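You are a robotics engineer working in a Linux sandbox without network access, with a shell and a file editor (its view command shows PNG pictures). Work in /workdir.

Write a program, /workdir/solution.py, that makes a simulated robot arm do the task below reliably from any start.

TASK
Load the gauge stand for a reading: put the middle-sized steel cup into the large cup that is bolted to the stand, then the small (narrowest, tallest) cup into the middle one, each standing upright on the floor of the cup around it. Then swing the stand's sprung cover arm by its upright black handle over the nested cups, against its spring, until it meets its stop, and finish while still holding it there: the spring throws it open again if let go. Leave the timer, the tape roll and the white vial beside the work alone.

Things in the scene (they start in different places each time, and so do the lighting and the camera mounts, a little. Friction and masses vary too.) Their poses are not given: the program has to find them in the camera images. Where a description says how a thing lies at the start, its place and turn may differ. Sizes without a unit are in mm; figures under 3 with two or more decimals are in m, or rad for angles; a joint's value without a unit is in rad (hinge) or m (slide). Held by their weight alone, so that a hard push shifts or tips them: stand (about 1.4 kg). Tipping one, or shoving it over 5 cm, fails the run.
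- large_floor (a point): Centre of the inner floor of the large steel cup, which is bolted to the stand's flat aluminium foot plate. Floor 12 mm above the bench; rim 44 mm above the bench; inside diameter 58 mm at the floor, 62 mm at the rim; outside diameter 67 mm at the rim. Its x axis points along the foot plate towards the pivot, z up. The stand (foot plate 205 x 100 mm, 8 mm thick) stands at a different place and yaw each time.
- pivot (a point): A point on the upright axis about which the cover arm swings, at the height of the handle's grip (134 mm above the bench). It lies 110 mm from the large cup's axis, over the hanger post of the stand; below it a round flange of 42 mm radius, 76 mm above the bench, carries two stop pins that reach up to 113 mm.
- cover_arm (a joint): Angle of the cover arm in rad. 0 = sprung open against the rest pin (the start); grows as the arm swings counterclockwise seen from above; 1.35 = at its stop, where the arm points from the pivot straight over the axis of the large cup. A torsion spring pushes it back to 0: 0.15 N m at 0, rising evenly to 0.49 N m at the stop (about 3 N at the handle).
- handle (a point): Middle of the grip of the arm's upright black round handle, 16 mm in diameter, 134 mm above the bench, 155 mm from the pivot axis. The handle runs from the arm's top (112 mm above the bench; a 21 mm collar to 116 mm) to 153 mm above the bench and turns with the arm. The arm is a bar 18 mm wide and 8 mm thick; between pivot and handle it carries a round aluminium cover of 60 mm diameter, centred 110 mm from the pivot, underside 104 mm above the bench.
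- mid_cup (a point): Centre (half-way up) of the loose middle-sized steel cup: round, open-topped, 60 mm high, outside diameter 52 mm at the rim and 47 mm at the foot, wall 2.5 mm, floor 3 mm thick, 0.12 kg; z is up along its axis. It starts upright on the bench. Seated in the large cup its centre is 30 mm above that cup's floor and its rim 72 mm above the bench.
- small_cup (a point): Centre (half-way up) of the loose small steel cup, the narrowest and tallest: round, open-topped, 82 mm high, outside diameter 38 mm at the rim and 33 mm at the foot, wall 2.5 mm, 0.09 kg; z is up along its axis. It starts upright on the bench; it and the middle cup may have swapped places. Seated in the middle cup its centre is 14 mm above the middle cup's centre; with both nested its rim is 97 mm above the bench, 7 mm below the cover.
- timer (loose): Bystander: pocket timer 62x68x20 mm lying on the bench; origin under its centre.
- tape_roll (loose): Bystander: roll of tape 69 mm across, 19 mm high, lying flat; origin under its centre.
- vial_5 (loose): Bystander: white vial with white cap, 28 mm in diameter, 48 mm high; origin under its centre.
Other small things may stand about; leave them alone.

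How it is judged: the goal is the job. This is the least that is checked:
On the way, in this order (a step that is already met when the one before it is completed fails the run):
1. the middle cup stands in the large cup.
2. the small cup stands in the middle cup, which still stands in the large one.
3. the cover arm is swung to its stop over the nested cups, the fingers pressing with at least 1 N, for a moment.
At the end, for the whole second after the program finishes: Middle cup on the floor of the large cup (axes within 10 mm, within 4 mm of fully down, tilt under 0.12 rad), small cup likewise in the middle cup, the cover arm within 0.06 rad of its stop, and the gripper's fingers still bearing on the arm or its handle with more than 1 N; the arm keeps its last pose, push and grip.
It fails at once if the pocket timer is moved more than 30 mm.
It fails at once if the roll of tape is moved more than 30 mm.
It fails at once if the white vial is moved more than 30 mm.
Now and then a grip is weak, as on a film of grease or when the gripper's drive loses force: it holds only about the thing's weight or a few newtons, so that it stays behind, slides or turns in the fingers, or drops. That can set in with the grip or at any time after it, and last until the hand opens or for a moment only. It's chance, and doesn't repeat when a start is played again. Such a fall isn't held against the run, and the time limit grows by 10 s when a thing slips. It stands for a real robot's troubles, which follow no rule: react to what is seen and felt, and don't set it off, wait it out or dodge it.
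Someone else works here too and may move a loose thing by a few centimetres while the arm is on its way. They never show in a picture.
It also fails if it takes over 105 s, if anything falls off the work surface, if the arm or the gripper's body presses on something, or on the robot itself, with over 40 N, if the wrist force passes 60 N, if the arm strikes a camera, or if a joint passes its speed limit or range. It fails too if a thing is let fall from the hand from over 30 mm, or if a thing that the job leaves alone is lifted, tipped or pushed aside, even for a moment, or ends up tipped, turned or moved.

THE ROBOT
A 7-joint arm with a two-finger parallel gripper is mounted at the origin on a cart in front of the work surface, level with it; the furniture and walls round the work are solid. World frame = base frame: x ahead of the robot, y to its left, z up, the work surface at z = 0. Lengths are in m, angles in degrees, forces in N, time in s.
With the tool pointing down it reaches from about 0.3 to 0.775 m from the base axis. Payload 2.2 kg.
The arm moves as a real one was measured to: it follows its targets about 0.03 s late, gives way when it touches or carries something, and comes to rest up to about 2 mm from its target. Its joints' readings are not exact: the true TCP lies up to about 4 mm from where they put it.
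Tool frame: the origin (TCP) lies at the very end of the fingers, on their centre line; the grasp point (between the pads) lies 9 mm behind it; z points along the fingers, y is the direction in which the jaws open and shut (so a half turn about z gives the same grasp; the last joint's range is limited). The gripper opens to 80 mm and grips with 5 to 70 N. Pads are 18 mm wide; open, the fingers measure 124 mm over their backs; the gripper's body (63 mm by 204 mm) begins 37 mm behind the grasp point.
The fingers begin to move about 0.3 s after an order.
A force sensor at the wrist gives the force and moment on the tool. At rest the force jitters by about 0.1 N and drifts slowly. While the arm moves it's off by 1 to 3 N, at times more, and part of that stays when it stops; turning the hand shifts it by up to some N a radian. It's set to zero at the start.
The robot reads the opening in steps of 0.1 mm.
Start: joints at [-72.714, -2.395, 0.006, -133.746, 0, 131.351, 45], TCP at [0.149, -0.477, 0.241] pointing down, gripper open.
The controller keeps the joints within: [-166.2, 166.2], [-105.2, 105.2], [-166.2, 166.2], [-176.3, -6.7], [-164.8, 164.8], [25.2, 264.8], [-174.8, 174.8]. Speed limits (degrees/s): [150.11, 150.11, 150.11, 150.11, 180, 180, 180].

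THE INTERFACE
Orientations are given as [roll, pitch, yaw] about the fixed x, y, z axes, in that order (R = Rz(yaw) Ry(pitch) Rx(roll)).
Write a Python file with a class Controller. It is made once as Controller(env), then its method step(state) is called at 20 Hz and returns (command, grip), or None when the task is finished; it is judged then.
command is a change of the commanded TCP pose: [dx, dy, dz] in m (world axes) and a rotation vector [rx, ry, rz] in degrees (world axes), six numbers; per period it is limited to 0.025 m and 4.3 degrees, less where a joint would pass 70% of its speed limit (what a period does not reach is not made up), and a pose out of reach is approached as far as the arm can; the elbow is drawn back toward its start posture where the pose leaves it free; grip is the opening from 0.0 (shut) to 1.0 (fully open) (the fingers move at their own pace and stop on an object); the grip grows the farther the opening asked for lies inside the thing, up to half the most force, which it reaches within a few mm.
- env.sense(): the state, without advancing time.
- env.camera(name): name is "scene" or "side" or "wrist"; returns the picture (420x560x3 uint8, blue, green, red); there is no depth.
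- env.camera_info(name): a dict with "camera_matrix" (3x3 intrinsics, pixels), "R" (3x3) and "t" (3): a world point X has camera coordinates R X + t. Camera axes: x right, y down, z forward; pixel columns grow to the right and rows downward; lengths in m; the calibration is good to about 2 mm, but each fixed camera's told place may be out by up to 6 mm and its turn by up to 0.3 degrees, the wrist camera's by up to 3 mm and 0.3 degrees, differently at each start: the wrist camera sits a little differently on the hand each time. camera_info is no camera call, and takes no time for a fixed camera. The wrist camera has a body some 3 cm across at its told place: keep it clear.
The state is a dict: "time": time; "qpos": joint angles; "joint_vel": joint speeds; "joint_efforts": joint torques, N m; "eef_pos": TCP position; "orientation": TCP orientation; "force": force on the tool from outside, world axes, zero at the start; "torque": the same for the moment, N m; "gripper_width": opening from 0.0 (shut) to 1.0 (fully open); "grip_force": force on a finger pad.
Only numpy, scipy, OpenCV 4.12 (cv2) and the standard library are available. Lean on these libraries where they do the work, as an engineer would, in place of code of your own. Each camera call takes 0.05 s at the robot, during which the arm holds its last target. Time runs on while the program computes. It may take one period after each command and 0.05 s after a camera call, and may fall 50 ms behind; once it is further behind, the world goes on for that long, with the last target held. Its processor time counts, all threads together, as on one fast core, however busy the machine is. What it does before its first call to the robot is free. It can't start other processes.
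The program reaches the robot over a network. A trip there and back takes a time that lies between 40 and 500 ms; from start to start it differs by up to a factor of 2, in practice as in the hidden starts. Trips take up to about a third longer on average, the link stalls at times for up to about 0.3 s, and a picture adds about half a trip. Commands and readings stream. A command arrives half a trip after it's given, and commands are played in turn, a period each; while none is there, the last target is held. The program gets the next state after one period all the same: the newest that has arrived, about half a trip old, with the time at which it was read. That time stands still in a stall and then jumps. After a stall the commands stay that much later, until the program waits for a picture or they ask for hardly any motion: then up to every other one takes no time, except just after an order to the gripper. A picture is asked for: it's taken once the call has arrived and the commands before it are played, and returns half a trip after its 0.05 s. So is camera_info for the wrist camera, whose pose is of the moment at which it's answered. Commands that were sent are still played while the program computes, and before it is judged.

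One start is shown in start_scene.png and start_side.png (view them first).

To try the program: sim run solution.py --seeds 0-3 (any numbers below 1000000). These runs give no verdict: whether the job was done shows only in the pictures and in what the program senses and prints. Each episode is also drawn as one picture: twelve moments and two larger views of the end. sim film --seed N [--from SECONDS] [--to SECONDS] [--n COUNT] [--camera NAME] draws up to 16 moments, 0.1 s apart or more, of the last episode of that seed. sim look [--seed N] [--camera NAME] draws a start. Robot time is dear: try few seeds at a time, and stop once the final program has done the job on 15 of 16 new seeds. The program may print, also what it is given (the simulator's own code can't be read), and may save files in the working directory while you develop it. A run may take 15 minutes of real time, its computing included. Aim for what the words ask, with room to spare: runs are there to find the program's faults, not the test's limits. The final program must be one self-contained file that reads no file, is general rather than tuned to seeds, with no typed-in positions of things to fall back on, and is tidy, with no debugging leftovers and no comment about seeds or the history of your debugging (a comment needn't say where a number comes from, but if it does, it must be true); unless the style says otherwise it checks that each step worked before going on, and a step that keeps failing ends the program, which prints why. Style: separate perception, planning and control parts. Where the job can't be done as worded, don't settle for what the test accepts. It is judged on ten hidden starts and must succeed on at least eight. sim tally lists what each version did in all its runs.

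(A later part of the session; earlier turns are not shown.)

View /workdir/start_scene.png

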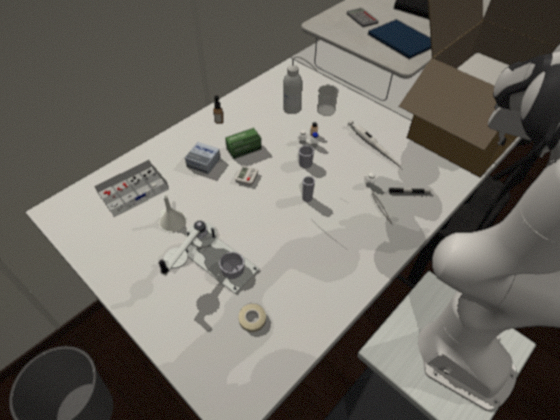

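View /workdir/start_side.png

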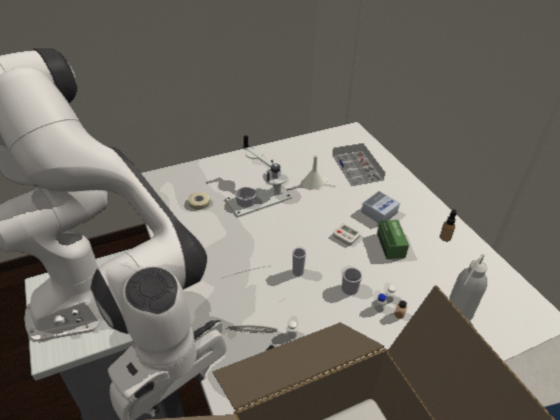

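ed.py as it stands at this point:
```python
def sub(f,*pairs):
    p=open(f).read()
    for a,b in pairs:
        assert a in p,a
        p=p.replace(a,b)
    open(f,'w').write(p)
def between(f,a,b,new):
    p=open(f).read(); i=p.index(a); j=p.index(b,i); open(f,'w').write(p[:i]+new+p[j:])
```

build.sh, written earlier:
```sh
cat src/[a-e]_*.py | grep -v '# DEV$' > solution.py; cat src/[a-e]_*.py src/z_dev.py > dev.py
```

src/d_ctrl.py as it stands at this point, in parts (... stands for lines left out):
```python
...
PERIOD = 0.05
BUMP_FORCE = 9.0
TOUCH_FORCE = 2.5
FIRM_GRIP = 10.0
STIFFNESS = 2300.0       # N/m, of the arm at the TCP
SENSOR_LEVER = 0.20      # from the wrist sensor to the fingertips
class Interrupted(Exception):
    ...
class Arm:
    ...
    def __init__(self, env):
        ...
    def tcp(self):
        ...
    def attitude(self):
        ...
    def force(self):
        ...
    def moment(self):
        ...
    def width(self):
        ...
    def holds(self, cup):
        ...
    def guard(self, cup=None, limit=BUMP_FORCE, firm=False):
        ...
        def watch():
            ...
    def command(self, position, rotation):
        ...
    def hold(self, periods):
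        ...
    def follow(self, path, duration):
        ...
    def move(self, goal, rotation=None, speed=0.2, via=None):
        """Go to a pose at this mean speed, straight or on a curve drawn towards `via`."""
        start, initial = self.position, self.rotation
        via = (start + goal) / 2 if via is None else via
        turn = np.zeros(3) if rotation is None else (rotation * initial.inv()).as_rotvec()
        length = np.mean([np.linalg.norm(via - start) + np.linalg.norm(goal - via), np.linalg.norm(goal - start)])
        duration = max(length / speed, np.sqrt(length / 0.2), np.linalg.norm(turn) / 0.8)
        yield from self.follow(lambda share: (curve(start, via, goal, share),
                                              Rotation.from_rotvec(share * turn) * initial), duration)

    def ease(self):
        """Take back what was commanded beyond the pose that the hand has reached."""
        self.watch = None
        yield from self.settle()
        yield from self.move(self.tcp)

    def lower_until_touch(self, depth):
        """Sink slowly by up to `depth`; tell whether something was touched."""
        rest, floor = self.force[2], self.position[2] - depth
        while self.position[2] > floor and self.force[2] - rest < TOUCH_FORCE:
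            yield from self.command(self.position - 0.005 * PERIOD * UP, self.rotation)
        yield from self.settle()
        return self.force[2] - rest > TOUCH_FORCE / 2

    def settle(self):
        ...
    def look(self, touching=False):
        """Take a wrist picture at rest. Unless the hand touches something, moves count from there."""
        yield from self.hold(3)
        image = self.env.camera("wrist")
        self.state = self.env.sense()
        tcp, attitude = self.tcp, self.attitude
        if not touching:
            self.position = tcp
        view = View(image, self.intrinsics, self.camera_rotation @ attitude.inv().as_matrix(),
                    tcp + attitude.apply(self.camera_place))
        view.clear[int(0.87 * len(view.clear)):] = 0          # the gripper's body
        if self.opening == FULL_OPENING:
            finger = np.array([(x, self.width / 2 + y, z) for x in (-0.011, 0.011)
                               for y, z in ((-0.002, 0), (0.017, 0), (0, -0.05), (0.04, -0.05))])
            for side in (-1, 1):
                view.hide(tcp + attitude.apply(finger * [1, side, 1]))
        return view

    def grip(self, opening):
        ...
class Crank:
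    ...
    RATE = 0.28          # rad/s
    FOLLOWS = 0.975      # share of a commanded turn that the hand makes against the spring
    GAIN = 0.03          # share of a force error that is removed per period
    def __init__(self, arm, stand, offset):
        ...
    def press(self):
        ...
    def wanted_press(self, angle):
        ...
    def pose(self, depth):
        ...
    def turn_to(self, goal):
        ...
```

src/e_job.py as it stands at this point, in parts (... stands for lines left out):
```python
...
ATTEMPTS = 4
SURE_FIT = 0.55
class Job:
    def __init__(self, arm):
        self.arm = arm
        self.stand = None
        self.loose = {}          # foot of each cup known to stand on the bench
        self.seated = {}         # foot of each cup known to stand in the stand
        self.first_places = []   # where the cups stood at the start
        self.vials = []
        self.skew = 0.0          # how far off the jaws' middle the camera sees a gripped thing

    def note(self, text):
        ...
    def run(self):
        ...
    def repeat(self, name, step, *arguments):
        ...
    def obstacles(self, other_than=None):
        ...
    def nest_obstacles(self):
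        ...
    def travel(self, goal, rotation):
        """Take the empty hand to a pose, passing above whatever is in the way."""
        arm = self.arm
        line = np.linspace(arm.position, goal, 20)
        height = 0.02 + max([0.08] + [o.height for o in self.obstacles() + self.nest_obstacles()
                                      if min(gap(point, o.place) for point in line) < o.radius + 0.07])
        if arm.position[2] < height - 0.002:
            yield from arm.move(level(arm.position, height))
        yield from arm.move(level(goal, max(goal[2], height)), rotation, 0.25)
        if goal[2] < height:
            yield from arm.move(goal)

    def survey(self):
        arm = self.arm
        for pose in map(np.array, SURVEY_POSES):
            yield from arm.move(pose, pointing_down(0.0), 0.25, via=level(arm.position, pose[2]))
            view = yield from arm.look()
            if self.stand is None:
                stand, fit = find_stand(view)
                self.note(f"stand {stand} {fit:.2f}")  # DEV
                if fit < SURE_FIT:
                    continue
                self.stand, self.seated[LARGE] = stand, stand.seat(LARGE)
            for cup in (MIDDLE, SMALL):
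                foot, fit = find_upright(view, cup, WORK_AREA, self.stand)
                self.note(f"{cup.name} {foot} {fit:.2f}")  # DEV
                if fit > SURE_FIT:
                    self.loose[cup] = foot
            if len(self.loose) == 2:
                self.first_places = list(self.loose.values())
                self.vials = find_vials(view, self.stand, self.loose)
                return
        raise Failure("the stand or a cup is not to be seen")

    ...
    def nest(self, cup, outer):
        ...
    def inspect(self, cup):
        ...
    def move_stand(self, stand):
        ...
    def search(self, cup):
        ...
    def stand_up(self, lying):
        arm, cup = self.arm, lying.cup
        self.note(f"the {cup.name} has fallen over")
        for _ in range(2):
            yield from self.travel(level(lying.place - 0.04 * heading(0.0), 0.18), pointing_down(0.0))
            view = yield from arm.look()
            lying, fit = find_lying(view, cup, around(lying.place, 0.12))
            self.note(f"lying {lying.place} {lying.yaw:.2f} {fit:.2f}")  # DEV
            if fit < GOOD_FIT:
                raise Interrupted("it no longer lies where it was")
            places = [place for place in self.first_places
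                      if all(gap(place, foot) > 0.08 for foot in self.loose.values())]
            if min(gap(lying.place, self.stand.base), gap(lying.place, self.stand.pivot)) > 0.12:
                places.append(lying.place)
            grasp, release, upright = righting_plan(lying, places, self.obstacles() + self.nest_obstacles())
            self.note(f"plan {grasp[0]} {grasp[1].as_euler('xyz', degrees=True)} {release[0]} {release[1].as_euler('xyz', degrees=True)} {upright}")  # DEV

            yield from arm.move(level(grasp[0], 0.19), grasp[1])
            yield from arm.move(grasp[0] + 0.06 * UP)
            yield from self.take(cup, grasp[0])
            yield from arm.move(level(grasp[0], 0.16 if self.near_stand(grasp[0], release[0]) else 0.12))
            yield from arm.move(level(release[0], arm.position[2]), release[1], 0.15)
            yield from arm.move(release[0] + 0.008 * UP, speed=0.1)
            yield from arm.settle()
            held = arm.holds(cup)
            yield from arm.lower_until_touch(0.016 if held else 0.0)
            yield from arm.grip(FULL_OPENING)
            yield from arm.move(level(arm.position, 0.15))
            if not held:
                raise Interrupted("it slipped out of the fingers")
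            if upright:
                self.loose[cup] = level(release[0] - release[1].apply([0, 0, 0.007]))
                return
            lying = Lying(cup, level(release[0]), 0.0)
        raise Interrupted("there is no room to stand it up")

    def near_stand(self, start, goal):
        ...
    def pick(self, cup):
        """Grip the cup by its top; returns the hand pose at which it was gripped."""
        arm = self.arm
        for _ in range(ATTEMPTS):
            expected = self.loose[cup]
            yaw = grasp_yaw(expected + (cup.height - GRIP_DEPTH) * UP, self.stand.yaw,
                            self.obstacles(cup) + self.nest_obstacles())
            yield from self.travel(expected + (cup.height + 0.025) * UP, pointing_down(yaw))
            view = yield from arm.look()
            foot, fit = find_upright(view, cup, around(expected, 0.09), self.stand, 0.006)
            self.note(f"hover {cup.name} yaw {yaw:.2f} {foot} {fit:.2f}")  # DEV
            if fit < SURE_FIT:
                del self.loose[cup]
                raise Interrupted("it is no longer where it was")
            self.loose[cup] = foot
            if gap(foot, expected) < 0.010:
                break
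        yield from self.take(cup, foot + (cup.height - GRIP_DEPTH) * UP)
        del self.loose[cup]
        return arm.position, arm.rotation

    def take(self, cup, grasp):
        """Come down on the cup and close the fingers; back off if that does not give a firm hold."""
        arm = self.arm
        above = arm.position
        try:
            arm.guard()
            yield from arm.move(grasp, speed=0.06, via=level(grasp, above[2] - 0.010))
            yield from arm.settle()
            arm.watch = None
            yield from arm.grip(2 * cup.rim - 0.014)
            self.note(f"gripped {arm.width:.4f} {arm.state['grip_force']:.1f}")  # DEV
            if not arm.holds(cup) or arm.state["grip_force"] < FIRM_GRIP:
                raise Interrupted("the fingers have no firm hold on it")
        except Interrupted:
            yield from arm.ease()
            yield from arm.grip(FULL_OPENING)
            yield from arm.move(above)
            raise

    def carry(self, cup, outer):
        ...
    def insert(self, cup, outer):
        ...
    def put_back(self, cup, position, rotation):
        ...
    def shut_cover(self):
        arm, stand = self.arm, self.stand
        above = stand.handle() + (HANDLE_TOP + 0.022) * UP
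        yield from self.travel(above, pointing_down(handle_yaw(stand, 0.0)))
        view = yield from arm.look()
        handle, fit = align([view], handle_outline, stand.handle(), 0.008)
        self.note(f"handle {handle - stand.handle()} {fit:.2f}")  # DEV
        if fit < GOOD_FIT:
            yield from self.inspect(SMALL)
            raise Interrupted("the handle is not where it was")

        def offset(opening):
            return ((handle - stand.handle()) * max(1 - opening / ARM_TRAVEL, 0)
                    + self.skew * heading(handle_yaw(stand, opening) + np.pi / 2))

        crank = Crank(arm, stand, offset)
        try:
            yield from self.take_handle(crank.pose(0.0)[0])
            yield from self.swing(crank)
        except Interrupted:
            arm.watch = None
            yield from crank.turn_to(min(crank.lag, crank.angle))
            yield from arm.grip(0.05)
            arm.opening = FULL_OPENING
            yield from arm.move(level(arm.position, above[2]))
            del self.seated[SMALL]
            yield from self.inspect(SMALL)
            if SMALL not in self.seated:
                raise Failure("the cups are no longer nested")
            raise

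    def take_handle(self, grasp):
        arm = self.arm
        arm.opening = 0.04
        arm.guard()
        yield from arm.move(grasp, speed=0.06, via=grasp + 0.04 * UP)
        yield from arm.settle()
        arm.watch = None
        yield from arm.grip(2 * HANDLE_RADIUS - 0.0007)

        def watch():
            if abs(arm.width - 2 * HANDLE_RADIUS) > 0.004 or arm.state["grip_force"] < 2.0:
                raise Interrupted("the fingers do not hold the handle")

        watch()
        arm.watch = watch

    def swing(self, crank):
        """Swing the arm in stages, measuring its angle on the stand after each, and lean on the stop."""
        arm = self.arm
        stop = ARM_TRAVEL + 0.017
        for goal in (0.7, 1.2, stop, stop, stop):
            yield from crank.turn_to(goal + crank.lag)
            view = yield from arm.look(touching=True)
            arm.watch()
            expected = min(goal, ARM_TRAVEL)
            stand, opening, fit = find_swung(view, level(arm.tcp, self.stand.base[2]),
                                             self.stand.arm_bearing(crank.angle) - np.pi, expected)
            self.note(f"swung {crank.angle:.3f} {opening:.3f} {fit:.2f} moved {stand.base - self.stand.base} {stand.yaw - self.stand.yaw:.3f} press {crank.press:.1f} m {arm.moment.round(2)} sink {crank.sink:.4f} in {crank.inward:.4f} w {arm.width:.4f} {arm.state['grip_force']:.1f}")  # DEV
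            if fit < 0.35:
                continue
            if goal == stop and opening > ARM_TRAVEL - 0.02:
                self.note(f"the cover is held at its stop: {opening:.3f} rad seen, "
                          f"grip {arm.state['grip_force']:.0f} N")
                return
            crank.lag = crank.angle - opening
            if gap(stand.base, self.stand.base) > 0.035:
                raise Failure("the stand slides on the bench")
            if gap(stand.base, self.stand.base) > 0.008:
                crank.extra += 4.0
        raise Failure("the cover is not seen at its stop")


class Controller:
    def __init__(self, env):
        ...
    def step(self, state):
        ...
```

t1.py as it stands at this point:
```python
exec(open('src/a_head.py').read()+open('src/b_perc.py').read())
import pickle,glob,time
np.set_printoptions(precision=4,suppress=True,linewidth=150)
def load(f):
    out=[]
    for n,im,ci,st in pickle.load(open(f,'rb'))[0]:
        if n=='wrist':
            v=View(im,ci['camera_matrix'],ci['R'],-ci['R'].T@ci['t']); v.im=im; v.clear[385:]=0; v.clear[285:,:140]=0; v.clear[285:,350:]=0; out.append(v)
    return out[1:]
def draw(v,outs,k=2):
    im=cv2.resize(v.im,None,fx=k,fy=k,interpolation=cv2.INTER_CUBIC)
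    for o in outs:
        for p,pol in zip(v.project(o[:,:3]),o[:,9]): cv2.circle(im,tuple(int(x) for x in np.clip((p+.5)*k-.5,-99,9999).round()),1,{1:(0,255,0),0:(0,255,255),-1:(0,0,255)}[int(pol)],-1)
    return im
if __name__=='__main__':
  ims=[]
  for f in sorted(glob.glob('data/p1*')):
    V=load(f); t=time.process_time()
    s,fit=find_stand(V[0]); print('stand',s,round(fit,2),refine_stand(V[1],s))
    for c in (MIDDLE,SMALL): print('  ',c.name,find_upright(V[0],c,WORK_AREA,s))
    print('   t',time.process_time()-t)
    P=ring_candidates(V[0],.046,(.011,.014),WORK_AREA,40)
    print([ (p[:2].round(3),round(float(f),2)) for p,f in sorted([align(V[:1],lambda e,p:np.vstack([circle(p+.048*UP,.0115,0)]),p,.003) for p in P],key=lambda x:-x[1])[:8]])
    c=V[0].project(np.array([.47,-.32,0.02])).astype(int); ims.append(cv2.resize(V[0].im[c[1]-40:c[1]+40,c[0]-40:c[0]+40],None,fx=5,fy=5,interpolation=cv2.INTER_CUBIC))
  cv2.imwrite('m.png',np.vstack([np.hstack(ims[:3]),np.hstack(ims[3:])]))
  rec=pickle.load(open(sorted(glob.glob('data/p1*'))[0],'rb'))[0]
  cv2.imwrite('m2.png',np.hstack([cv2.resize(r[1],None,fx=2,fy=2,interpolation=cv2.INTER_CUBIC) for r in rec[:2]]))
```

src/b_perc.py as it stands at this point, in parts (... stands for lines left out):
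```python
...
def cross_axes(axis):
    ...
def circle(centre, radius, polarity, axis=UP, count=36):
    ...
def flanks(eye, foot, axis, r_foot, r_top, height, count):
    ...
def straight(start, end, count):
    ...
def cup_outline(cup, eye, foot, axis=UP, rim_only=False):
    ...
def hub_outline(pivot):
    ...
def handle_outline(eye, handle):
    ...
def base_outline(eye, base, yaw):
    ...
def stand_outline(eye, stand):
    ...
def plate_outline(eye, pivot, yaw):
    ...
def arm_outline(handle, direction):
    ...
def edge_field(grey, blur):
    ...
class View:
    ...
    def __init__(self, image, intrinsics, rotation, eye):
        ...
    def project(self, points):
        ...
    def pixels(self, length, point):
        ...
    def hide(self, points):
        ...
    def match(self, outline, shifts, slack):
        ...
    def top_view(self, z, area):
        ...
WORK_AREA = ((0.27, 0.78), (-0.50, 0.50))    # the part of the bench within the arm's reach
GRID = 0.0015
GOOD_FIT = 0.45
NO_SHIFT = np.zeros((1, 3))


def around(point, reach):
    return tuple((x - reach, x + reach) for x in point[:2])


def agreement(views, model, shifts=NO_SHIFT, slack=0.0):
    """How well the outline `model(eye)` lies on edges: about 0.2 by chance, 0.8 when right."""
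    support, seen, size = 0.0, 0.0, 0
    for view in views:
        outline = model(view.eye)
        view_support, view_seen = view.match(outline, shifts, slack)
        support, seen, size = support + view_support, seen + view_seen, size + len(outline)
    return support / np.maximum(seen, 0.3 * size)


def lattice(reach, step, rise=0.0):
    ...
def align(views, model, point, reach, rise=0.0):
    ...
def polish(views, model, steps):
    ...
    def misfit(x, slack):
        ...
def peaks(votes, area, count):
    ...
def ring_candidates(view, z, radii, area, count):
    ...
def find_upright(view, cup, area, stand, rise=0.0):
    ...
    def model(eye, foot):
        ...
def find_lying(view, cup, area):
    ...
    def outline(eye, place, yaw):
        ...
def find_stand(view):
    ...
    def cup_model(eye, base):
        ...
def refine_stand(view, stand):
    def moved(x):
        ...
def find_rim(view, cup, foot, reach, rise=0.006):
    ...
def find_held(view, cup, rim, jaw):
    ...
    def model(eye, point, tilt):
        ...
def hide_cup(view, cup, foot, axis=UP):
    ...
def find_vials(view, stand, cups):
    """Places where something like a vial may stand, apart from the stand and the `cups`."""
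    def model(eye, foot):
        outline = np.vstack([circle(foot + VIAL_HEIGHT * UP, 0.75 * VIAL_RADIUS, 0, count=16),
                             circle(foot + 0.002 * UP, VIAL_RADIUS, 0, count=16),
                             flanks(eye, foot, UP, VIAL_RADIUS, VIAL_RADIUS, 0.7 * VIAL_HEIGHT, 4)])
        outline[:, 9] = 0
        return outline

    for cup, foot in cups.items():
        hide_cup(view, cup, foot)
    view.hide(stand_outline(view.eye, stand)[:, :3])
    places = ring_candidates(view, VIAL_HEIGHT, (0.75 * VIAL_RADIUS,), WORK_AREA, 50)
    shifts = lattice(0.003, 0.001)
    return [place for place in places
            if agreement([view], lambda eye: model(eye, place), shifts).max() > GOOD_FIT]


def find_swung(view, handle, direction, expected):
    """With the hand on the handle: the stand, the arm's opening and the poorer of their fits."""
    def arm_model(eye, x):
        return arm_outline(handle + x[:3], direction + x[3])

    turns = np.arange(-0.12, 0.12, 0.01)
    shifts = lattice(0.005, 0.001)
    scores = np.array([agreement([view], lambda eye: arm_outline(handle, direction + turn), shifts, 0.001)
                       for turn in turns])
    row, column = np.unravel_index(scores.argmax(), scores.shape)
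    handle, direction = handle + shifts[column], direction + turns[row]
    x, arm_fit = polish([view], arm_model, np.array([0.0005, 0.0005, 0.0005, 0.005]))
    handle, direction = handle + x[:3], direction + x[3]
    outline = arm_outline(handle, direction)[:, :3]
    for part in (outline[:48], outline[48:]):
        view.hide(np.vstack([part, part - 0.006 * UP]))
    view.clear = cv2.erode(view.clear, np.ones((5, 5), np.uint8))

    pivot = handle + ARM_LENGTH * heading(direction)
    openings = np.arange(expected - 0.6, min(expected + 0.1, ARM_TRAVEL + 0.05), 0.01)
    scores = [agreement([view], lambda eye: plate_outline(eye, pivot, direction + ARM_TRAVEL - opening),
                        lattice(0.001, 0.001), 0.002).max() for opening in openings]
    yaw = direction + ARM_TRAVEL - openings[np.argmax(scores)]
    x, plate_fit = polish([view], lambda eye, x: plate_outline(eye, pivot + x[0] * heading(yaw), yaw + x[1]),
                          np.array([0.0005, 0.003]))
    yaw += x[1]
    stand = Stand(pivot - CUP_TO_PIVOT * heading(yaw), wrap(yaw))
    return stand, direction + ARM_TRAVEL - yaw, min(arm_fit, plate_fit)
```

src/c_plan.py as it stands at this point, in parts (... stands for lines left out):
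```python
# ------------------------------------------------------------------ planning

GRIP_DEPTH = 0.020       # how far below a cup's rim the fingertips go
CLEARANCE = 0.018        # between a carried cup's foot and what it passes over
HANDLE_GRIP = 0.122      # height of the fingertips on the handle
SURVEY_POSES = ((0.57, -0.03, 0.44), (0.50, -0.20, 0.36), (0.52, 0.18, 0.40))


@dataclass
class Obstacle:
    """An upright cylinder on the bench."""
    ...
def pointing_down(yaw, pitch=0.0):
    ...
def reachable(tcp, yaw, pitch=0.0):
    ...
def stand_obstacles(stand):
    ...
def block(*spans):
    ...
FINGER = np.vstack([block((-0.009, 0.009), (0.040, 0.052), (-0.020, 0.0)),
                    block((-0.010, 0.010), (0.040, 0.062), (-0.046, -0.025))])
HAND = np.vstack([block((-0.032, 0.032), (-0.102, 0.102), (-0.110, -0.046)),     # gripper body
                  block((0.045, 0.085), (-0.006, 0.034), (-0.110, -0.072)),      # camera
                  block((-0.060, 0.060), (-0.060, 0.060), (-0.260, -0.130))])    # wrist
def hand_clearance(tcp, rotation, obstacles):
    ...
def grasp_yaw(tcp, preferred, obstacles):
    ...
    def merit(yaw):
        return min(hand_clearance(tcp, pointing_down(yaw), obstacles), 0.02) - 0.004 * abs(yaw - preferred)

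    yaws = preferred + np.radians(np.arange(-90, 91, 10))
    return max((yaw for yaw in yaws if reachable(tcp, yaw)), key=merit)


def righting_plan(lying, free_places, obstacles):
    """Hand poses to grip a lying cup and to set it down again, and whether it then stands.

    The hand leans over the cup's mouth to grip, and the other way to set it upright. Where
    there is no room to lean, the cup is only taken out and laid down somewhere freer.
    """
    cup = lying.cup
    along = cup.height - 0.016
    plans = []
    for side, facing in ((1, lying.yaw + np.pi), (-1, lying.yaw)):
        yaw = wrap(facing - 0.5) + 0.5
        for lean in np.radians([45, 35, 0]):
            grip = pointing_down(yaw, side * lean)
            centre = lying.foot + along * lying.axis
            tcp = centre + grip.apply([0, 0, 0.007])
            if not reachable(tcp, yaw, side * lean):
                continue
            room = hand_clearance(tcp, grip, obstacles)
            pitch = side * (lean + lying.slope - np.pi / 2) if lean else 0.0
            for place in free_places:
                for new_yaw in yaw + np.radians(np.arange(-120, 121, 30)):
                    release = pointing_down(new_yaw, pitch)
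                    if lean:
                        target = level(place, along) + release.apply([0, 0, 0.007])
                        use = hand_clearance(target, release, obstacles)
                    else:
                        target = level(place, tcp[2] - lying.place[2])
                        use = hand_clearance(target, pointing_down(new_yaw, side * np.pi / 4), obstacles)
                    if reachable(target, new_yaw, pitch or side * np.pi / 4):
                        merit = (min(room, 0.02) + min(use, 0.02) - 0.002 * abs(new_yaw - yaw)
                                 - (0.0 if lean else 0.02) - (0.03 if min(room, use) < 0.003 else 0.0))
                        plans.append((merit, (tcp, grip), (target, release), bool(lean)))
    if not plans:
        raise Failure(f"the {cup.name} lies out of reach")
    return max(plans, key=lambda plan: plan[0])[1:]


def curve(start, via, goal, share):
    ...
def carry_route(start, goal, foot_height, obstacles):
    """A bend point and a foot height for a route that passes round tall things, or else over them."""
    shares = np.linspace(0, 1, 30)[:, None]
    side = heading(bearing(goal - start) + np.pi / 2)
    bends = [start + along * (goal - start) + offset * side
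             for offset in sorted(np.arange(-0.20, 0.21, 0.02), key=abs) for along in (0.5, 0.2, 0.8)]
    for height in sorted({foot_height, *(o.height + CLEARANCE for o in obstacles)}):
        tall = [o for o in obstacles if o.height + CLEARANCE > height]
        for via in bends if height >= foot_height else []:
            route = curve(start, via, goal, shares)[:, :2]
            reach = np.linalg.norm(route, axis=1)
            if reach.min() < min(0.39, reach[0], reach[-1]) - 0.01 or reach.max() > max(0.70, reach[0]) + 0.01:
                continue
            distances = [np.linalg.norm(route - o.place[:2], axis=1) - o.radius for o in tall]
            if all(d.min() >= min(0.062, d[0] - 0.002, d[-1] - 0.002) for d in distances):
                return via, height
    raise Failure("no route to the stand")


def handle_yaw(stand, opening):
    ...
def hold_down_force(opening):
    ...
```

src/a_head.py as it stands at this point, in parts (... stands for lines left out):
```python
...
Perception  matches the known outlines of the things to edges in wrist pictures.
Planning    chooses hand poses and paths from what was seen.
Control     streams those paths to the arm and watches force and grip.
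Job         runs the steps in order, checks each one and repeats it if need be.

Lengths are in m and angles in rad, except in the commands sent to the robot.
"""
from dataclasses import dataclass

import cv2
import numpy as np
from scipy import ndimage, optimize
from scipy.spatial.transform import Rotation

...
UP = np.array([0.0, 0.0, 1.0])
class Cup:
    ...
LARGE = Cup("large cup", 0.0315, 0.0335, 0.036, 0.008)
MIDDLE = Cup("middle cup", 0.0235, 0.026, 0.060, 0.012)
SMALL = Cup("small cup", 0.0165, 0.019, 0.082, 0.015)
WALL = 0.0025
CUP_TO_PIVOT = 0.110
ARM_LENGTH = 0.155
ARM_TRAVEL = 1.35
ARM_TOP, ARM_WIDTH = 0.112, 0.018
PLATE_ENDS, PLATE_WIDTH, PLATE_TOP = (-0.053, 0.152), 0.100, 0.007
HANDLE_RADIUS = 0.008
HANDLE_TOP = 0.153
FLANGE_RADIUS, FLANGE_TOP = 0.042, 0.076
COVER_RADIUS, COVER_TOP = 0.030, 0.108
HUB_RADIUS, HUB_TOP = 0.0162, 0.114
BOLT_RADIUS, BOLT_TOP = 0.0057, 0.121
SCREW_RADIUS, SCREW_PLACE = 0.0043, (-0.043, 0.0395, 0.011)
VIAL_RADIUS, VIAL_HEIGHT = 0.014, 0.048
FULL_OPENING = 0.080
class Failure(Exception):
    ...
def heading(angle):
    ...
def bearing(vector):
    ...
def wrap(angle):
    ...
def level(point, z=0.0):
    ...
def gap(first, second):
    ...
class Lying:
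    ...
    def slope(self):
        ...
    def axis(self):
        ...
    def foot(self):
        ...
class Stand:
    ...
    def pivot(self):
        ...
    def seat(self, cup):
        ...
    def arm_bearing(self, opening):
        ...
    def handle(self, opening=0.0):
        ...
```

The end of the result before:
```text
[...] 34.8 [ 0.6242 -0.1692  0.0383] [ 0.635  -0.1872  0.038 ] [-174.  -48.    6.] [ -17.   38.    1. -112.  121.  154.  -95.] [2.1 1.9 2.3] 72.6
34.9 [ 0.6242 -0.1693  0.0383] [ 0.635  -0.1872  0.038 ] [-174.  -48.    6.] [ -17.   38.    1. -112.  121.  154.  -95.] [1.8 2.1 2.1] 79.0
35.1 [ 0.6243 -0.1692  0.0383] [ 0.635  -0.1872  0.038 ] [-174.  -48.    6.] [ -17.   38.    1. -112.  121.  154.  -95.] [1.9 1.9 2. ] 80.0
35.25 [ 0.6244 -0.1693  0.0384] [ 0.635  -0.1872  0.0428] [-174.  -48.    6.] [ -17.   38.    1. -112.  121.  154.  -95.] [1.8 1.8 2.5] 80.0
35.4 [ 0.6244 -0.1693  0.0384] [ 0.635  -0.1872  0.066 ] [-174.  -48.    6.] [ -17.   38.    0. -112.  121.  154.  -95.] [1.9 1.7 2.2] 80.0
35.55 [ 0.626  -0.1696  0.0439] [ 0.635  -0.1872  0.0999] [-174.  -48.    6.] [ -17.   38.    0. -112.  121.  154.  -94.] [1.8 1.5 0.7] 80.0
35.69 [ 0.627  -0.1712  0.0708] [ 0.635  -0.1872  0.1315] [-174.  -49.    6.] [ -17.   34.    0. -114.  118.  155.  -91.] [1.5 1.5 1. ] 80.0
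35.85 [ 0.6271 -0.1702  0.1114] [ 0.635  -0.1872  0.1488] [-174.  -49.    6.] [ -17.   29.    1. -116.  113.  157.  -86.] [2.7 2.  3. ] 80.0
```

```bash
cd /workdir; python3 - <<'E'
from ed import *
sub('src/d_ctrl.py',('''        duration = max(length / speed, np.sqrt(length / 0.2), np.linalg.norm(turn) / 0.8)
''','''        turning = np.hypot(turn[2] / 0.8, np.hypot(turn[0], turn[1]) / 0.55)
        duration = max(length / speed, np.sqrt(length / 0.2), turning)
'''),
('''    def ease(self):''','''    def reach(self, goal, rotation):
        """Move through free space, and make up what the joints' speed limits cut off on the way."""
        for _ in range(3):
            yield from self.move(goal, rotation)
            yield from self.settle()
            if np.linalg.norm(self.tcp - goal) < 0.002 and (self.attitude * rotation.inv()).magnitude() < 0.015:
                return
            self.position, self.rotation = self.tcp, self.attitude

    def ease(self):'''),
("            self.position = tcp\n","            self.position, self.rotation = tcp, attitude\n"))
sub('src/e_job.py',("yield from arm.move(level(grasp[0], 0.19), grasp[1])","yield from arm.reach(level(grasp[0], 0.19), grasp[1])"),
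("yield from arm.move(level(release[0], arm.position[2]), release[1], 0.15)","yield from arm.reach(level(release[0], arm.position[2]), release[1])"),
("self.take(cup, grasp[0])","self.take(cup, *grasp)"),
("self.take(cup, foot + (cup.height - GRIP_DEPTH) * UP)","self.take(cup, foot + (cup.height - GRIP_DEPTH) * UP, pointing_down(yaw))"),
("def take(self, cup, grasp):","def take(self, cup, grasp, rotation):"),
("arm.move(grasp, speed=0.06, via=level(grasp, above[2] - 0.010))","arm.move(grasp, rotation, 0.06, via=level(grasp, above[2] - 0.010))"),
("self.take_handle(crank.pose(0.0)[0])","self.take_handle(*crank.pose(0.0))"),
("def take_handle(self, grasp):","def take_handle(self, grasp, rotation):"),
("arm.move(grasp, speed=0.06, via=grasp + 0.04 * UP)","arm.move(grasp, rotation, 0.06, via=grasp + 0.04 * UP)"),
("if gap(foot, expected) < 0.010:","if gap(foot, arm.position) < 0.010:"))
E
sh build.sh
cat > weak_tail.py <<'E'

# test harness: the middle cup stays behind once, the small one is held feebly once, the handle is loosened once
_D=Controller; _carry=Job.carry; _swing=Job.swing; _s={'mode':None,'done':set()}
def carry(self,cup,outer):
    if cup.name not in _s['done']: _s['done'].add(cup.name); _s['mode']=cup.name; _s['z']=self.arm.position[2]; _s['w']=self.arm.width
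    yield from _carry(self,cup,outer)
def swing(self,crank):
    if 'h' not in _s['done']: _s['done'].add('h'); _s['mode']='h'; _s['c']=crank
    yield from _swing(self,crank)
Job.carry=carry; Job.swing=swing
class Controller(_D):
    def step(self,state):
        r=super().step(state)
        if r is None: return r
        if self.arm.opening>.045: _s['mode']=None
        m=_s['mode']
        if m=='middle cup' and self.arm.position[2]<_s['z']+.03: return r[0],.054/.08
        if m=='small cup': return r[0],(_s['w']+.0008)/.08
        if m=='h' and _s['c'].angle>.9: _s['loose']=1
        if m=='h' and 'loose' in _s: return r[0],.03/.08
        return r
E
cat dev.py weak_tail.py > e1.py; (cat dev.py; echo "WHICH,DIST='middle cup',.09"; cat drop_tail.py) > e3.py
F="grep -v -e stands.in -e drawn -e Stand( -e target -e held.\[ -e lowered"
sim run e1.py --seeds 17 | $F; sim run e3.py --seeds 18 | $F
```

```text
seed 17: ran (89.6 s, 2.59 s of it while the program computed)
  peaks (forces smoothed over 0.04 s; joint_speed as a share of its limit): {'wrist_N': 18.71, 'joint_speed': 0.44}
  printed:
      3.4 s  middle cup [ 0.4591 -0.1764  0.    ] 0.78
      3.4 s  small cup [ 0.5736 -0.3654  0.    ] 0.87
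      5.9 s  hover middle cup yaw -0.08 [ 0.4572 -0.1783  0.0024] 0.93
      8.0 s  gripped 0.0508 35.0
     10.5 s  middle cup: the grip is weak
     11.9 s  search [ 0.4725 -0.1874  0.0068] 0.84
     13.9 s  hover middle cup yaw -0.08 [ 0.4696 -0.1874  0.0016] 0.93
     16.0 s  gripped 0.0508 35.0
     26.5 s  seated [ 0.0006  0.     -0.0032] 0.85
     29.6 s  hover small cup yaw -0.08 [ 0.5718 -0.366   0.0026] 0.94
     31.7 s  gripped 0.0370 35.0
     39.5 s  small cup: the grip is weak
     41.4 s  search [ 0.5725 -0.365  -0.0048] 0.78
     42.9 s  hover small cup yaw -0.08 [ 0.5713 -0.365   0.0028] 0.96
     44.9 s  gripped 0.0370 35.0
     57.4 s  seated [ 0.002  -0.0006 -0.0014] 0.85
     59.7 s  handle [-0.0034 -0.0024  0.    ] 0.64
     65.6 s  swung 0.700 0.677 0.44 moved [-0.0026 -0.0011  0.0003] -0.003 press 9.6 m [ 0.33 -0.1   0.07] sink 0.0014 in 0.0002 w 0.0155 10.3
     74.8 s  seated [ 0.0012 -0.0006 -0.002 ] 0.89
     74.8 s  cover: the fingers do not hold the handle
     77.2 s  handle [-0.0024 -0.0016  0.    ] 0.64
     83.0 s  swung 0.700 0.681 0.42 moved [-0.0012 -0.0005 -0.    ] -0.001 press 9.5 m [ 0.36 -0.17  0.07] sink 0.0013 in 0.0001 w 0.0155 10.3
     86.3 s  swung 1.219 1.181 0.82 moved [-0.0013 -0.0013 -0.0007] 0.009 press 17.5 m [ 0.71 -0.73  0.02] sink 0.0019 in -0.0022 w 0.0155 10.4
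     88.0 s  swung 1.405 1.352 0.85 moved [-0.0007 -0.0028  0.0001] 0.024 press 17.5 m [ 1.15 -0.39 -0.  ] sink 0.0020 in -0.0035 w 0.0155 10.4
     88.0 s  the cover is held at its stop: 1.352 rad seen, grip 10 N
    /workdir/data/r_227464638.pkl
    q [ -73.  -23.   -9. -140.   -3.  101.   13.] [ 26.  42.  26. -88.   6. 160. 149.]
1 run
seed 18: stopped at 115.01 s: out of time (115.01 s, 7.21 s of it while the program computed)
  peaks (forces smoothed over 0.04 s; joint_speed as a share of its limit): {'wrist_N': 9.05, 'joint_speed': 0.42}; upsets: ['cup_mid was moved 35 mm at 5.2 s']
  printed:
      3.7 s  middle cup [ 0.4626 -0.0206  0.    ] 0.66
      3.7 s  small cup [ 0.4925 -0.393   0.    ] 0.81
      6.5 s  hover middle cup yaw 0.27 [ 0.4906 -0.008   0.0024] 0.92
     10.5 s  hover middle cup yaw -1.65 [ 0.4917 -0.0045  0.0024] 0.85
     12.6 s  gripped 0.0496 34.5
     17.0 s  middle cup: it slipped out of the fingers
     18.4 s  seated [ 0.0046 -0.005  -0.0022] 0.47
     19.9 s  search [ 0.4845  0.1435 -0.005 ] 0.31
     19.9 s  lying [ 0.4409  0.0068 -0.0015] 4.55 1.01
     19.9 s  the middle cup has fallen over
     22.6 s  lying [0.4411 0.0054 0.0007] 4.55 0.96
     22.6 s  plan [ 0.4389 -0.0084  0.0191] [180.       0.      80.7235] [ 0.4626 -0.0206  0.0183] [180.       0.      80.7235] False
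     28.2 s  gripped 0.0506 34.9
     38.3 s  lying [ 0.4636 -0.0066  0.0002] 4.53 0.81
     38.3 s  plan [ 0.4611 -0.0204  0.0186] [ 180.        0.     -100.3587] [ 0.4626 -0.0206  0.0183] [180.       0.     -70.3587] False
     44.3 s  gripped 0.0506 34.9
     52.4 s  middle cup: there is no room to stand it up
     54.5 s  search [0.4443 0.2737 0.0026] 0.33
     54.5 s  lying [ 0.4578 -0.0061  0.0047] 1.90 0.80
     54.5 s  the middle cup has fallen over
     56.9 s  lying [ 0.4558 -0.0065  0.0009] 5.03 0.84
     56.9 s  plan [ 0.4602 -0.0198  0.0192] [180.       0.     108.3393] [ 0.4626 -0.0206  0.0183] [180.       0.     108.3393] False
     63.1 s  gripped 0.0505 34.9
     73.5 s  lying [ 0.4576 -0.0084 -0.0005] 5.04 0.80
     73.5 s  plan [ 0.462  -0.0216  0.0178] [180.       0.     108.6749] [ 0.4626 -0.0206  0.0183] [180.       0.     108.6749] False
     80.0 s  gripped 0.0505 34.9
     87.7 s  middle cup: there is no room to stand it up
     90.6 s  search [ 0.556   0.1558 -0.008 ] 0.32
     90.6 s  lying [ 0.4581 -0.0078  0.004 ] 1.87 0.79
     90.6 s  the middle cup has fallen over
     93.2 s  lying [ 0.4563 -0.0087  0.002 ] 4.99 0.95
     93.2 s  plan [ 0.4602 -0.0221  0.0203] [180.       0.     106.1542] [ 0.4626 -0.0206  0.0183] [180.       0.     106.1542] False
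     99.5 s  gripped 0.0506 35.0
    /workdir/data/r_227754077.pkl
    109.6 s  lying [ 0.4564 -0.0066 -0.0007] 4.98 0.80
    109.6 s  plan [ 0.4602 -0.0201  0.0176] [180.       0.     105.5563] [ 0.4626 -0.0206  0.0183] [180.       0.     105.5563] False
1 run
```

```bash
cd /workdir; python3 - <<'E'
from ed import *
sub('src/b_perc.py',('''def find_swung''','''def find_free_places(view):
    """Places in the middle of the arm's reach with nothing but plain bench around them."""
    area = ((0.36, 0.72), (-0.40, 0.40))
    grey, clear = view.top_view(0.0, area)
    busy = (cv2.Canny(np.uint8(cv2.GaussianBlur(grey, (0, 0), 1.0)), 20, 40) > 0) | (clear == 0)
    room = ndimage.distance_transform_edt(~np.pad(busy, 1, constant_values=True))[1:-1, 1:-1] * GRID
    places = []
    for place, row, column in peaks(room, area, 60):
        if (room[row, column] > 0.04 and 0.42 < np.linalg.norm(place) < 0.66
                and all(gap(place, other) > 0.05 for other in places)):
            places.append(place)
    return places[:5]


def find_swung'''))
sub('src/c_plan.py',("- 0.002 * abs(new_yaw - yaw)\n","- 0.002 * abs(new_yaw - yaw)\n                                 - 0.02 * gap(place, lying.place)\n"))
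sub('src/e_job.py',('''            places = [place for place in self.first_places
''','''            places = [place for place in self.free_places + find_free_places(view)
'''),("self.first_places = []   # where the cups stood at the start","self.free_places = []    # where a cup may be set down"),
('''                self.first_places = list(self.loose.values())
                self.vials = find_vials(view, self.stand, self.loose)
''','''                self.vials = find_vials(view, self.stand, self.loose)
                self.free_places = [*self.loose.values(), *find_free_places(view)]
'''),
('raise Interrupted("there is no room to stand it up")','raise Failure(f"there is no room to stand the {cup.name} up")'))
E
sh build.sh; cat > t8.py <<'E'
exec(open('lib.py').read())
ims=[]; rng=np.random.default_rng(0)
for f in sorted(glob.glob('data/r_22[67]*'))[-9:]:
    V,L=load(f); v=V[0]; s,_=find_stand(v); loose={c:find_upright(v,c,WORK_AREA,s)[0] for c in (MIDDLE,SMALL)}
    vials=find_vials(v,s,loose); P=find_free_places(v)
    ims.append(draw(v,[circle(p+z*UP,.014,1,count=16) for p in vials for z in (0,.048)]+[circle(p,.04,-1) for p in P],1.2))
    res=[];t=time.process_time()
    for k in range(8):
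        cup=(MIDDLE,SMALL)[k%2]; others={SMALL:loose[SMALL]} if cup==MIDDLE else {}
        obs=stand_obstacles(s)+[Obstacle(p,.014,.048) for p in vials]+[Obstacle(p,c.rim,c.height) for c,p in others.items()]+[Obstacle(s.base,.0335,.044)]+([Obstacle(s.base,.026,.072)] if cup==SMALL else [])
        while True:
            p=level(loose[cup]+rng.random()*(s.base-loose[cup])+rng.normal(size=3)*.04)
            if all(gap(p,o.place)>o.radius+.045 for o in obs): break
        ly=Lying(cup,p,rng.random()*6.28); pl=[q for q in list(loose.values())+P if all(gap(q,o)>.08 for o in others.values())]
        g,r,up=righting_plan(ly,pl,obs); txt=f"{hand_clearance(*g,obs)*1e3:.0f}/{hand_clearance(*r,obs)*1e3:.0f}"
        if not up:
            Q=r[1]*g[1].inv(); ly=Lying(cup,level(r[0]+Q.apply(ly.place-g[0])),bearing(Q.apply(ly.axis)))
            g,r,up=righting_plan(ly,pl+[ly.place],obs); txt+=f">{hand_clearance(*g,obs)*1e3:.0f}/{hand_clearance(*r,obs)*1e3:.0f}"+('' if up else 'FAIL')
        res.append(txt)
    print(len(P),res,round((time.process_time()-t)/8,2))
tile(ims,3)
E
python3 t8.py
```

View /workdir/m.png

```text
5 ['11/26', '10/38>23/34', '9/16', '-4/27>23/23', '28/55>28/26', '10/10>23/20', '28/23', '5/61'] 0.35
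5 ['30/31', '26/37', '26/16', '23/55', '18/34', '-11/37', '14/42', '11/10>22/33'] 0.2
5 ['4/63>26/18', '21/25>23/42', '-30/28', '12/36>23/31', '10/16', '-14/32>23/48', '8/24', '-18/46'] 0.29
3 ['-1/16>28/29', '10/58>23/43', '-0/64>22/34', '23/39', '31/64>22/34', '-12/66', '-6/34', '-14/58>23/55'] 0.13
5 ['30/42', '23/20', '29/32', '8/36>23/24', '16/42', '-36/22', '47/64>26/34', '-34/64'] 0.21
4 ['18/34', '44/36>23/45', '35/35>22/30', '26/22', '22/34', '23/23', '64/34>22/32', '23/21'] 0.15
3 ['44/38>30/22', '8/44', '-15/23', '16/45', '-36/37', '15/58>32/23', '-12/23', '-31/31'] 0.12
5 ['30/34', '8/23', '6/16', '23/55', '64/31>30/34', '23/37', '10/29', '36/10>3/24'] 0.15
5 ['-5/-2>30/34', '-1/2>23/38', '19/-4>30/34', '17/23', '29/42>25/34', '32/31', '-15/30', '18/27'] 0.17
```

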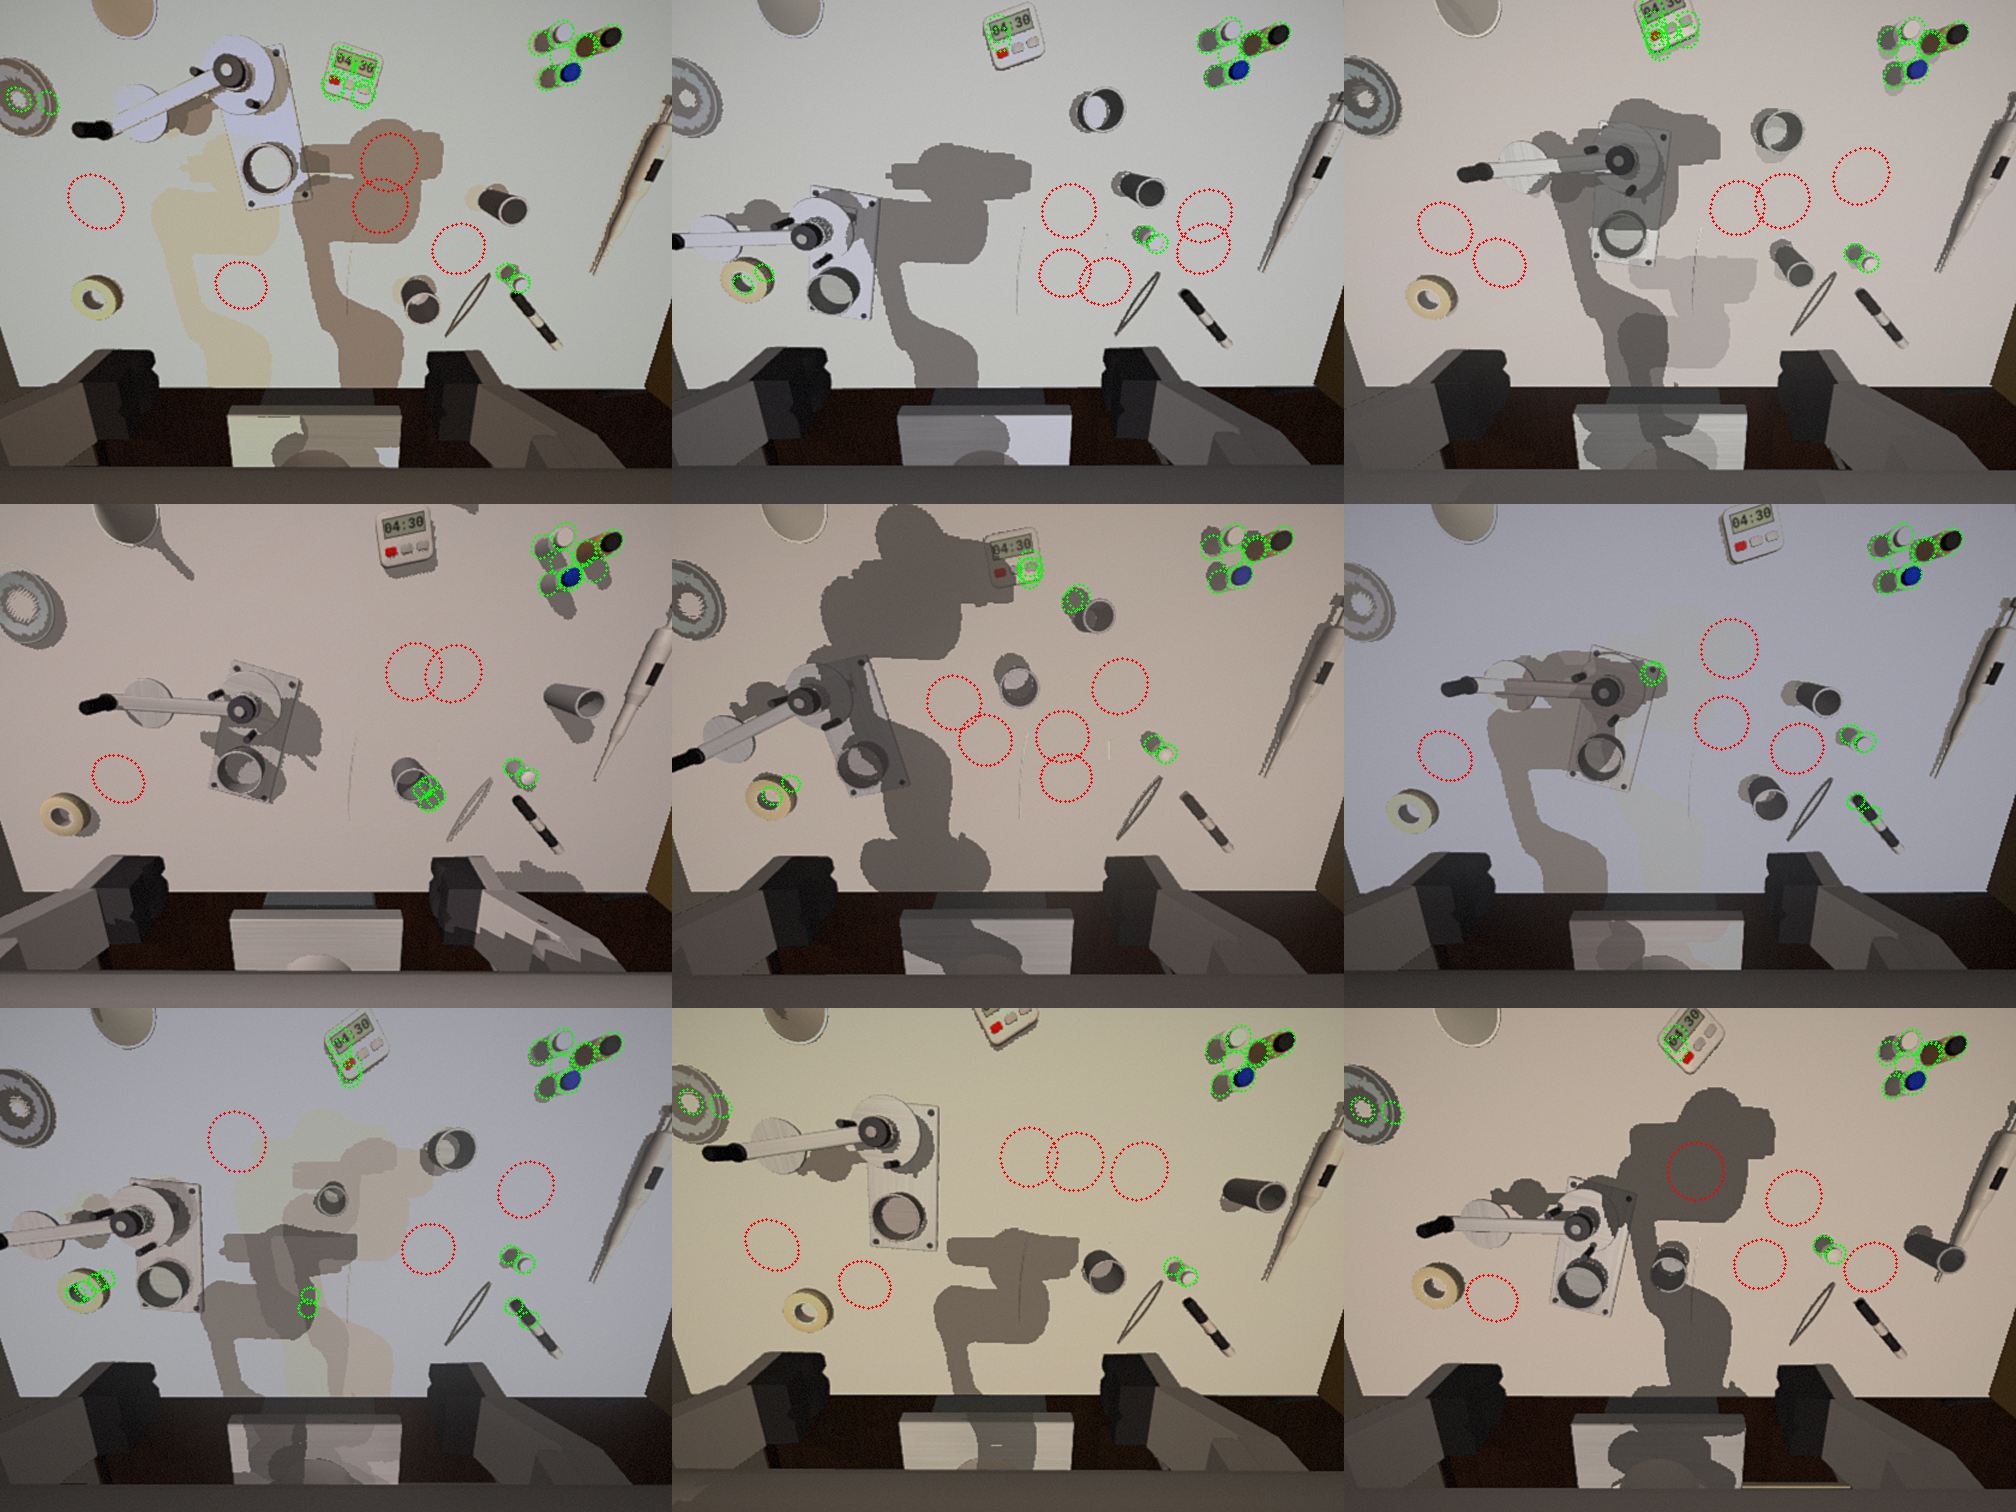

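```bash
cd /workdir; python3 - <<'E'
from ed import *
sub('src/b_perc.py',('''    return [place for place in places
            if agreement([view], lambda eye: model(eye, place), shifts).max() > GOOD_FIT]
''','''    return [place for place in places
            if all(gap(place, foot) > cup.rim + VIAL_RADIUS for cup, foot in cups.items())
            and agreement([view], lambda eye: model(eye, place), shifts, in_view=0.9).max() > GOOD_FIT]
'''),
('''shifts=NO_SHIFT, slack=0.0):
    """How well the outline `model(eye)` lies on edges: about 0.2 by chance, 0.8 when right."""''',
'''shifts=NO_SHIFT, slack=0.0, in_view=0.3):
    """How well the outline `model(eye)` lies on edges: 0.4 or less by chance, about 0.8 when right.

    Hidden parts do not count against it as long as the share `in_view` of it is seen.
    """'''),("0.3 * size)","in_view * size)"),
("def find_swung(view, handle, direction, expected):","def find_swung(view, handle, direction, expected, cups):"),
("    view.clear = cv2.erode(view.clear, np.ones((5, 5), np.uint8))\n","    for cup, foot in cups.items():\n        hide_cup(view, cup, foot)\n    view.clear = cv2.erode(view.clear, np.ones((5, 5), np.uint8))\n"))
between('src/c_plan.py','def righting_plan','def curve','''def lying_grips(lying):
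    """Ways to grip a lying cup, as (hand yaw, pitch, height of the grip on the cup).

    The pitch has the sign of `side` when the hand leans over the cup's mouth.
    """
    top, middle = lying.cup.height - 0.016, lying.cup.height / 2
    for side, facing in ((1, lying.yaw + np.pi), (-1, lying.yaw)):
        for lean, along in ((45, top), (35, top), (0, top), (0, middle), (-40, middle)):
            yield wrap(facing - 0.5) + 0.5, side, np.radians(lean), along


def righting_plan(lying, free_places, obstacles):
    """Hand poses to grip a lying cup and to set it down again, and whether it then stands.

    The hand leans over the cup's mouth to grip, and the other way to set it upright. Where
    there is no room for that, the cup is only taken out and laid down somewhere freer.
    """
    tip = [0, 0, PAD_TO_TIP]
    plans = []
    for yaw, side, lean, along in lying_grips(lying):
        grip, centre = pointing_down(yaw, side * lean), lying.foot + along * lying.axis
        room = hand_clearance(centre + grip.apply(tip), grip, obstacles)
        if room < -0.008 or not reachable(centre, yaw, side * lean):
            continue
        upright = lean > 0
        pitch = side * (lean + lying.slope - np.pi / 2 if upright else lean)
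        height = along if upright else centre[2] - lying.place[2]
        for place, turn in itertools.product(free_places, np.radians(np.arange(-120, 121, 30))):
            release, target = pointing_down(yaw + turn, pitch), level(place, height)
            pitches = [pitch] if upright else [pitch, side * np.pi / 4]
            if all(reachable(target, yaw + turn, each) for each in pitches):
                use = min(hand_clearance(target, pointing_down(yaw + turn, each), obstacles) for each in pitches)
                merit = (min(room, 0.02) + min(use, 0.02) + 0.02 * upright + 0.03 * (min(room, use) > 0.003)
                         - 0.002 * abs(turn) - 0.02 * gap(place, lying.place))
                plans.append((merit, (centre + grip.apply(tip), grip), (target + release.apply(tip), release), upright))
    if not plans:
        raise Failure(f"the {lying.cup.name} lies where the hand cannot get at it")
    return max(plans, key=lambda plan: plan[0])[1:]


''')
sub('src/c_plan.py',("HANDLE_GRIP =","PAD_TO_TIP = 0.007       # how far past a lying cup's axis the fingertips go\nHANDLE_GRIP ="),
('''"""Ways to grip a lying cup, as (hand yaw, pitch, height of the grip on the cup).

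    The pitch has the sign of `side` when the hand leans over the cup's mouth.
''','''"""Ways to grip a lying cup, as (hand yaw, side, lean, distance of the grip from its foot).

    A positive lean is over the cup's mouth; the hand's pitch is side * lean.
'''),
('''            if all(d.min() >= min(0.062, d[0] - 0.002, d[-1] - 0.002) for d in distances):
''','''            margins = [0.11 if o.height > height + 0.075 else 0.062 for o in tall]     # body, fingers
            if all(d.min() >= min(margin, d[0] - 0.002, d[-1] - 0.002) for d, margin in zip(distances, margins)):
'''))
sub('src/a_head.py',("from dataclasses","import itertools\nfrom dataclasses"))
sub('src/e_job.py',("release[1].apply([0, 0, 0.007])","release[1].apply([0, 0, PAD_TO_TIP])"),("max([0.08] +","max([0.095] +"),
("- np.pi, expected)","- np.pi, expected,\n                                             {cup: self.seated[cup] for cup in (MIDDLE, SMALL)})"))
sub('src/d_ctrl.py',('"""Sink slowly by up to `depth`; tell whether something was touched."""','"""Sink slowly by up to `depth`, until something is felt from below."""'),("        return self.force[2] - rest > TOUCH_FORCE / 2\n",""))
E
sh build.sh; sed -i 's/        g,r,up=righting_plan(ly,pl,obs); txt=/        try: g,r,up=righting_plan(ly,pl,obs)\n        except Failure: res.append("X"); continue\n        txt=/' t8.py; python3 t8.py
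cat > t9.py <<'E'
exec(open('lib.py').read())
for f in sorted(glob.glob('data/r_22[67]*'))[:-1]:
    V,L=load(f); s,_=find_stand(V[0]); s,_=refine_stand(V[-5],s); out=[]
    for v,e in zip(V[-3:],(.7,1.2,1.35)):
        st,o,fit=find_swung(v,level(v.st['eef_pos'],s.base[2]),s.yaw-1.35+e,e,{c:s.seat(c) for c in (MIDDLE,SMALL)})
        pv=st.pivot; d=st.yaw-1.35+o
        alt=max(agreement([v],lambda eye:plate_outline(eye,pv,d+1.35-x),lattice(.001,.001),.002).max() for x in np.arange(e-.6,min(e+.1,1.4),.01) if abs(x-o)>.04)
        out.append(f"{o:.3f} {fit:.2f} alt {alt:.2f}")
    print(out)
E
python3 t9.py
```

```text
5 ['11/26', '23/38>32/37', '9/16', '-4/27>23/23', '28/29>29/33', '10/35>23/28', '28/23', '5/61'] 0.44
5 ['30/31', '26/37', '26/16', '23/55', '18/34', '13/13>16/37', '14/16', '36/47>23/44'] 0.28
5 ['4/63>24/16', '21/25>23/42', '10/34>30/29', '36/35>23/31', '10/16', 'X', '8/18', 'X'] 0.28
3 ['28/26', '35/58>23/24', '11/41', 'X', '14/26', '16/29', '-1/64>22/26', '35/9>5/18'] 0.21
5 ['20/16', '23/15', '2/39>30/27', 'X', '30/22', '23/43', '30/18', '-1/12>12/30'] 0.31
4 ['20/40>21/22', '13/34>23/16', '21/16', '44/36>32/18', '35/35>22/30', '26/22', '22/34', '23/23'] 0.4
3 ['28/36>28/34', '18/37', '44/62>20/17', '8/44', '19/28>17/23', '16/45', '2/16>15/23', '20/57>26/37'] 0.21
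5 ['27/33', 'X', '30/34', '23/55', '30/18', '7/64', '39/16', '8/23'] 0.15
5 ['55/42>25/34', '36/36>23/16', '20/28>30/34', '23/16', '46/27>30/34', '20/16', '4/34>30/31', '-4/34>23/34'] 0.36
['0.672 0.63 alt 0.42', '1.177 0.78 alt 0.66', '1.348 0.80 alt 0.68']
['0.679 0.74 alt 0.54', '1.186 0.74 alt 0.68', '1.352 0.75 alt 0.46']
['0.663 0.69 alt 0.50', '1.220 0.75 alt 0.55', '1.362 0.76 alt 0.54']
['0.673 0.63 alt 0.56', '1.192 0.76 alt 0.55', '1.352 0.71 alt 0.57']
['0.660 0.67 alt 0.39', '1.212 0.71 alt 0.51', '1.364 0.69 alt 0.52']
['0.675 0.66 alt 0.42', '1.178 0.78 alt 0.65', '1.348 0.80 alt 0.70']
['0.665 0.70 alt 0.43', '1.200 0.85 alt 0.54', '1.354 0.84 alt 0.37']
['0.684 0.65 alt 0.55', '1.178 0.74 alt 0.69', '1.358 0.84 alt 0.40']
['0.681 0.67 alt 0.51', '1.173 0.67 alt 0.62', '1.356 0.70 alt 0.37']
['0.679 0.72 alt 0.49', '1.182 0.82 alt 0.54', '1.352 0.85 alt 0.47']
```

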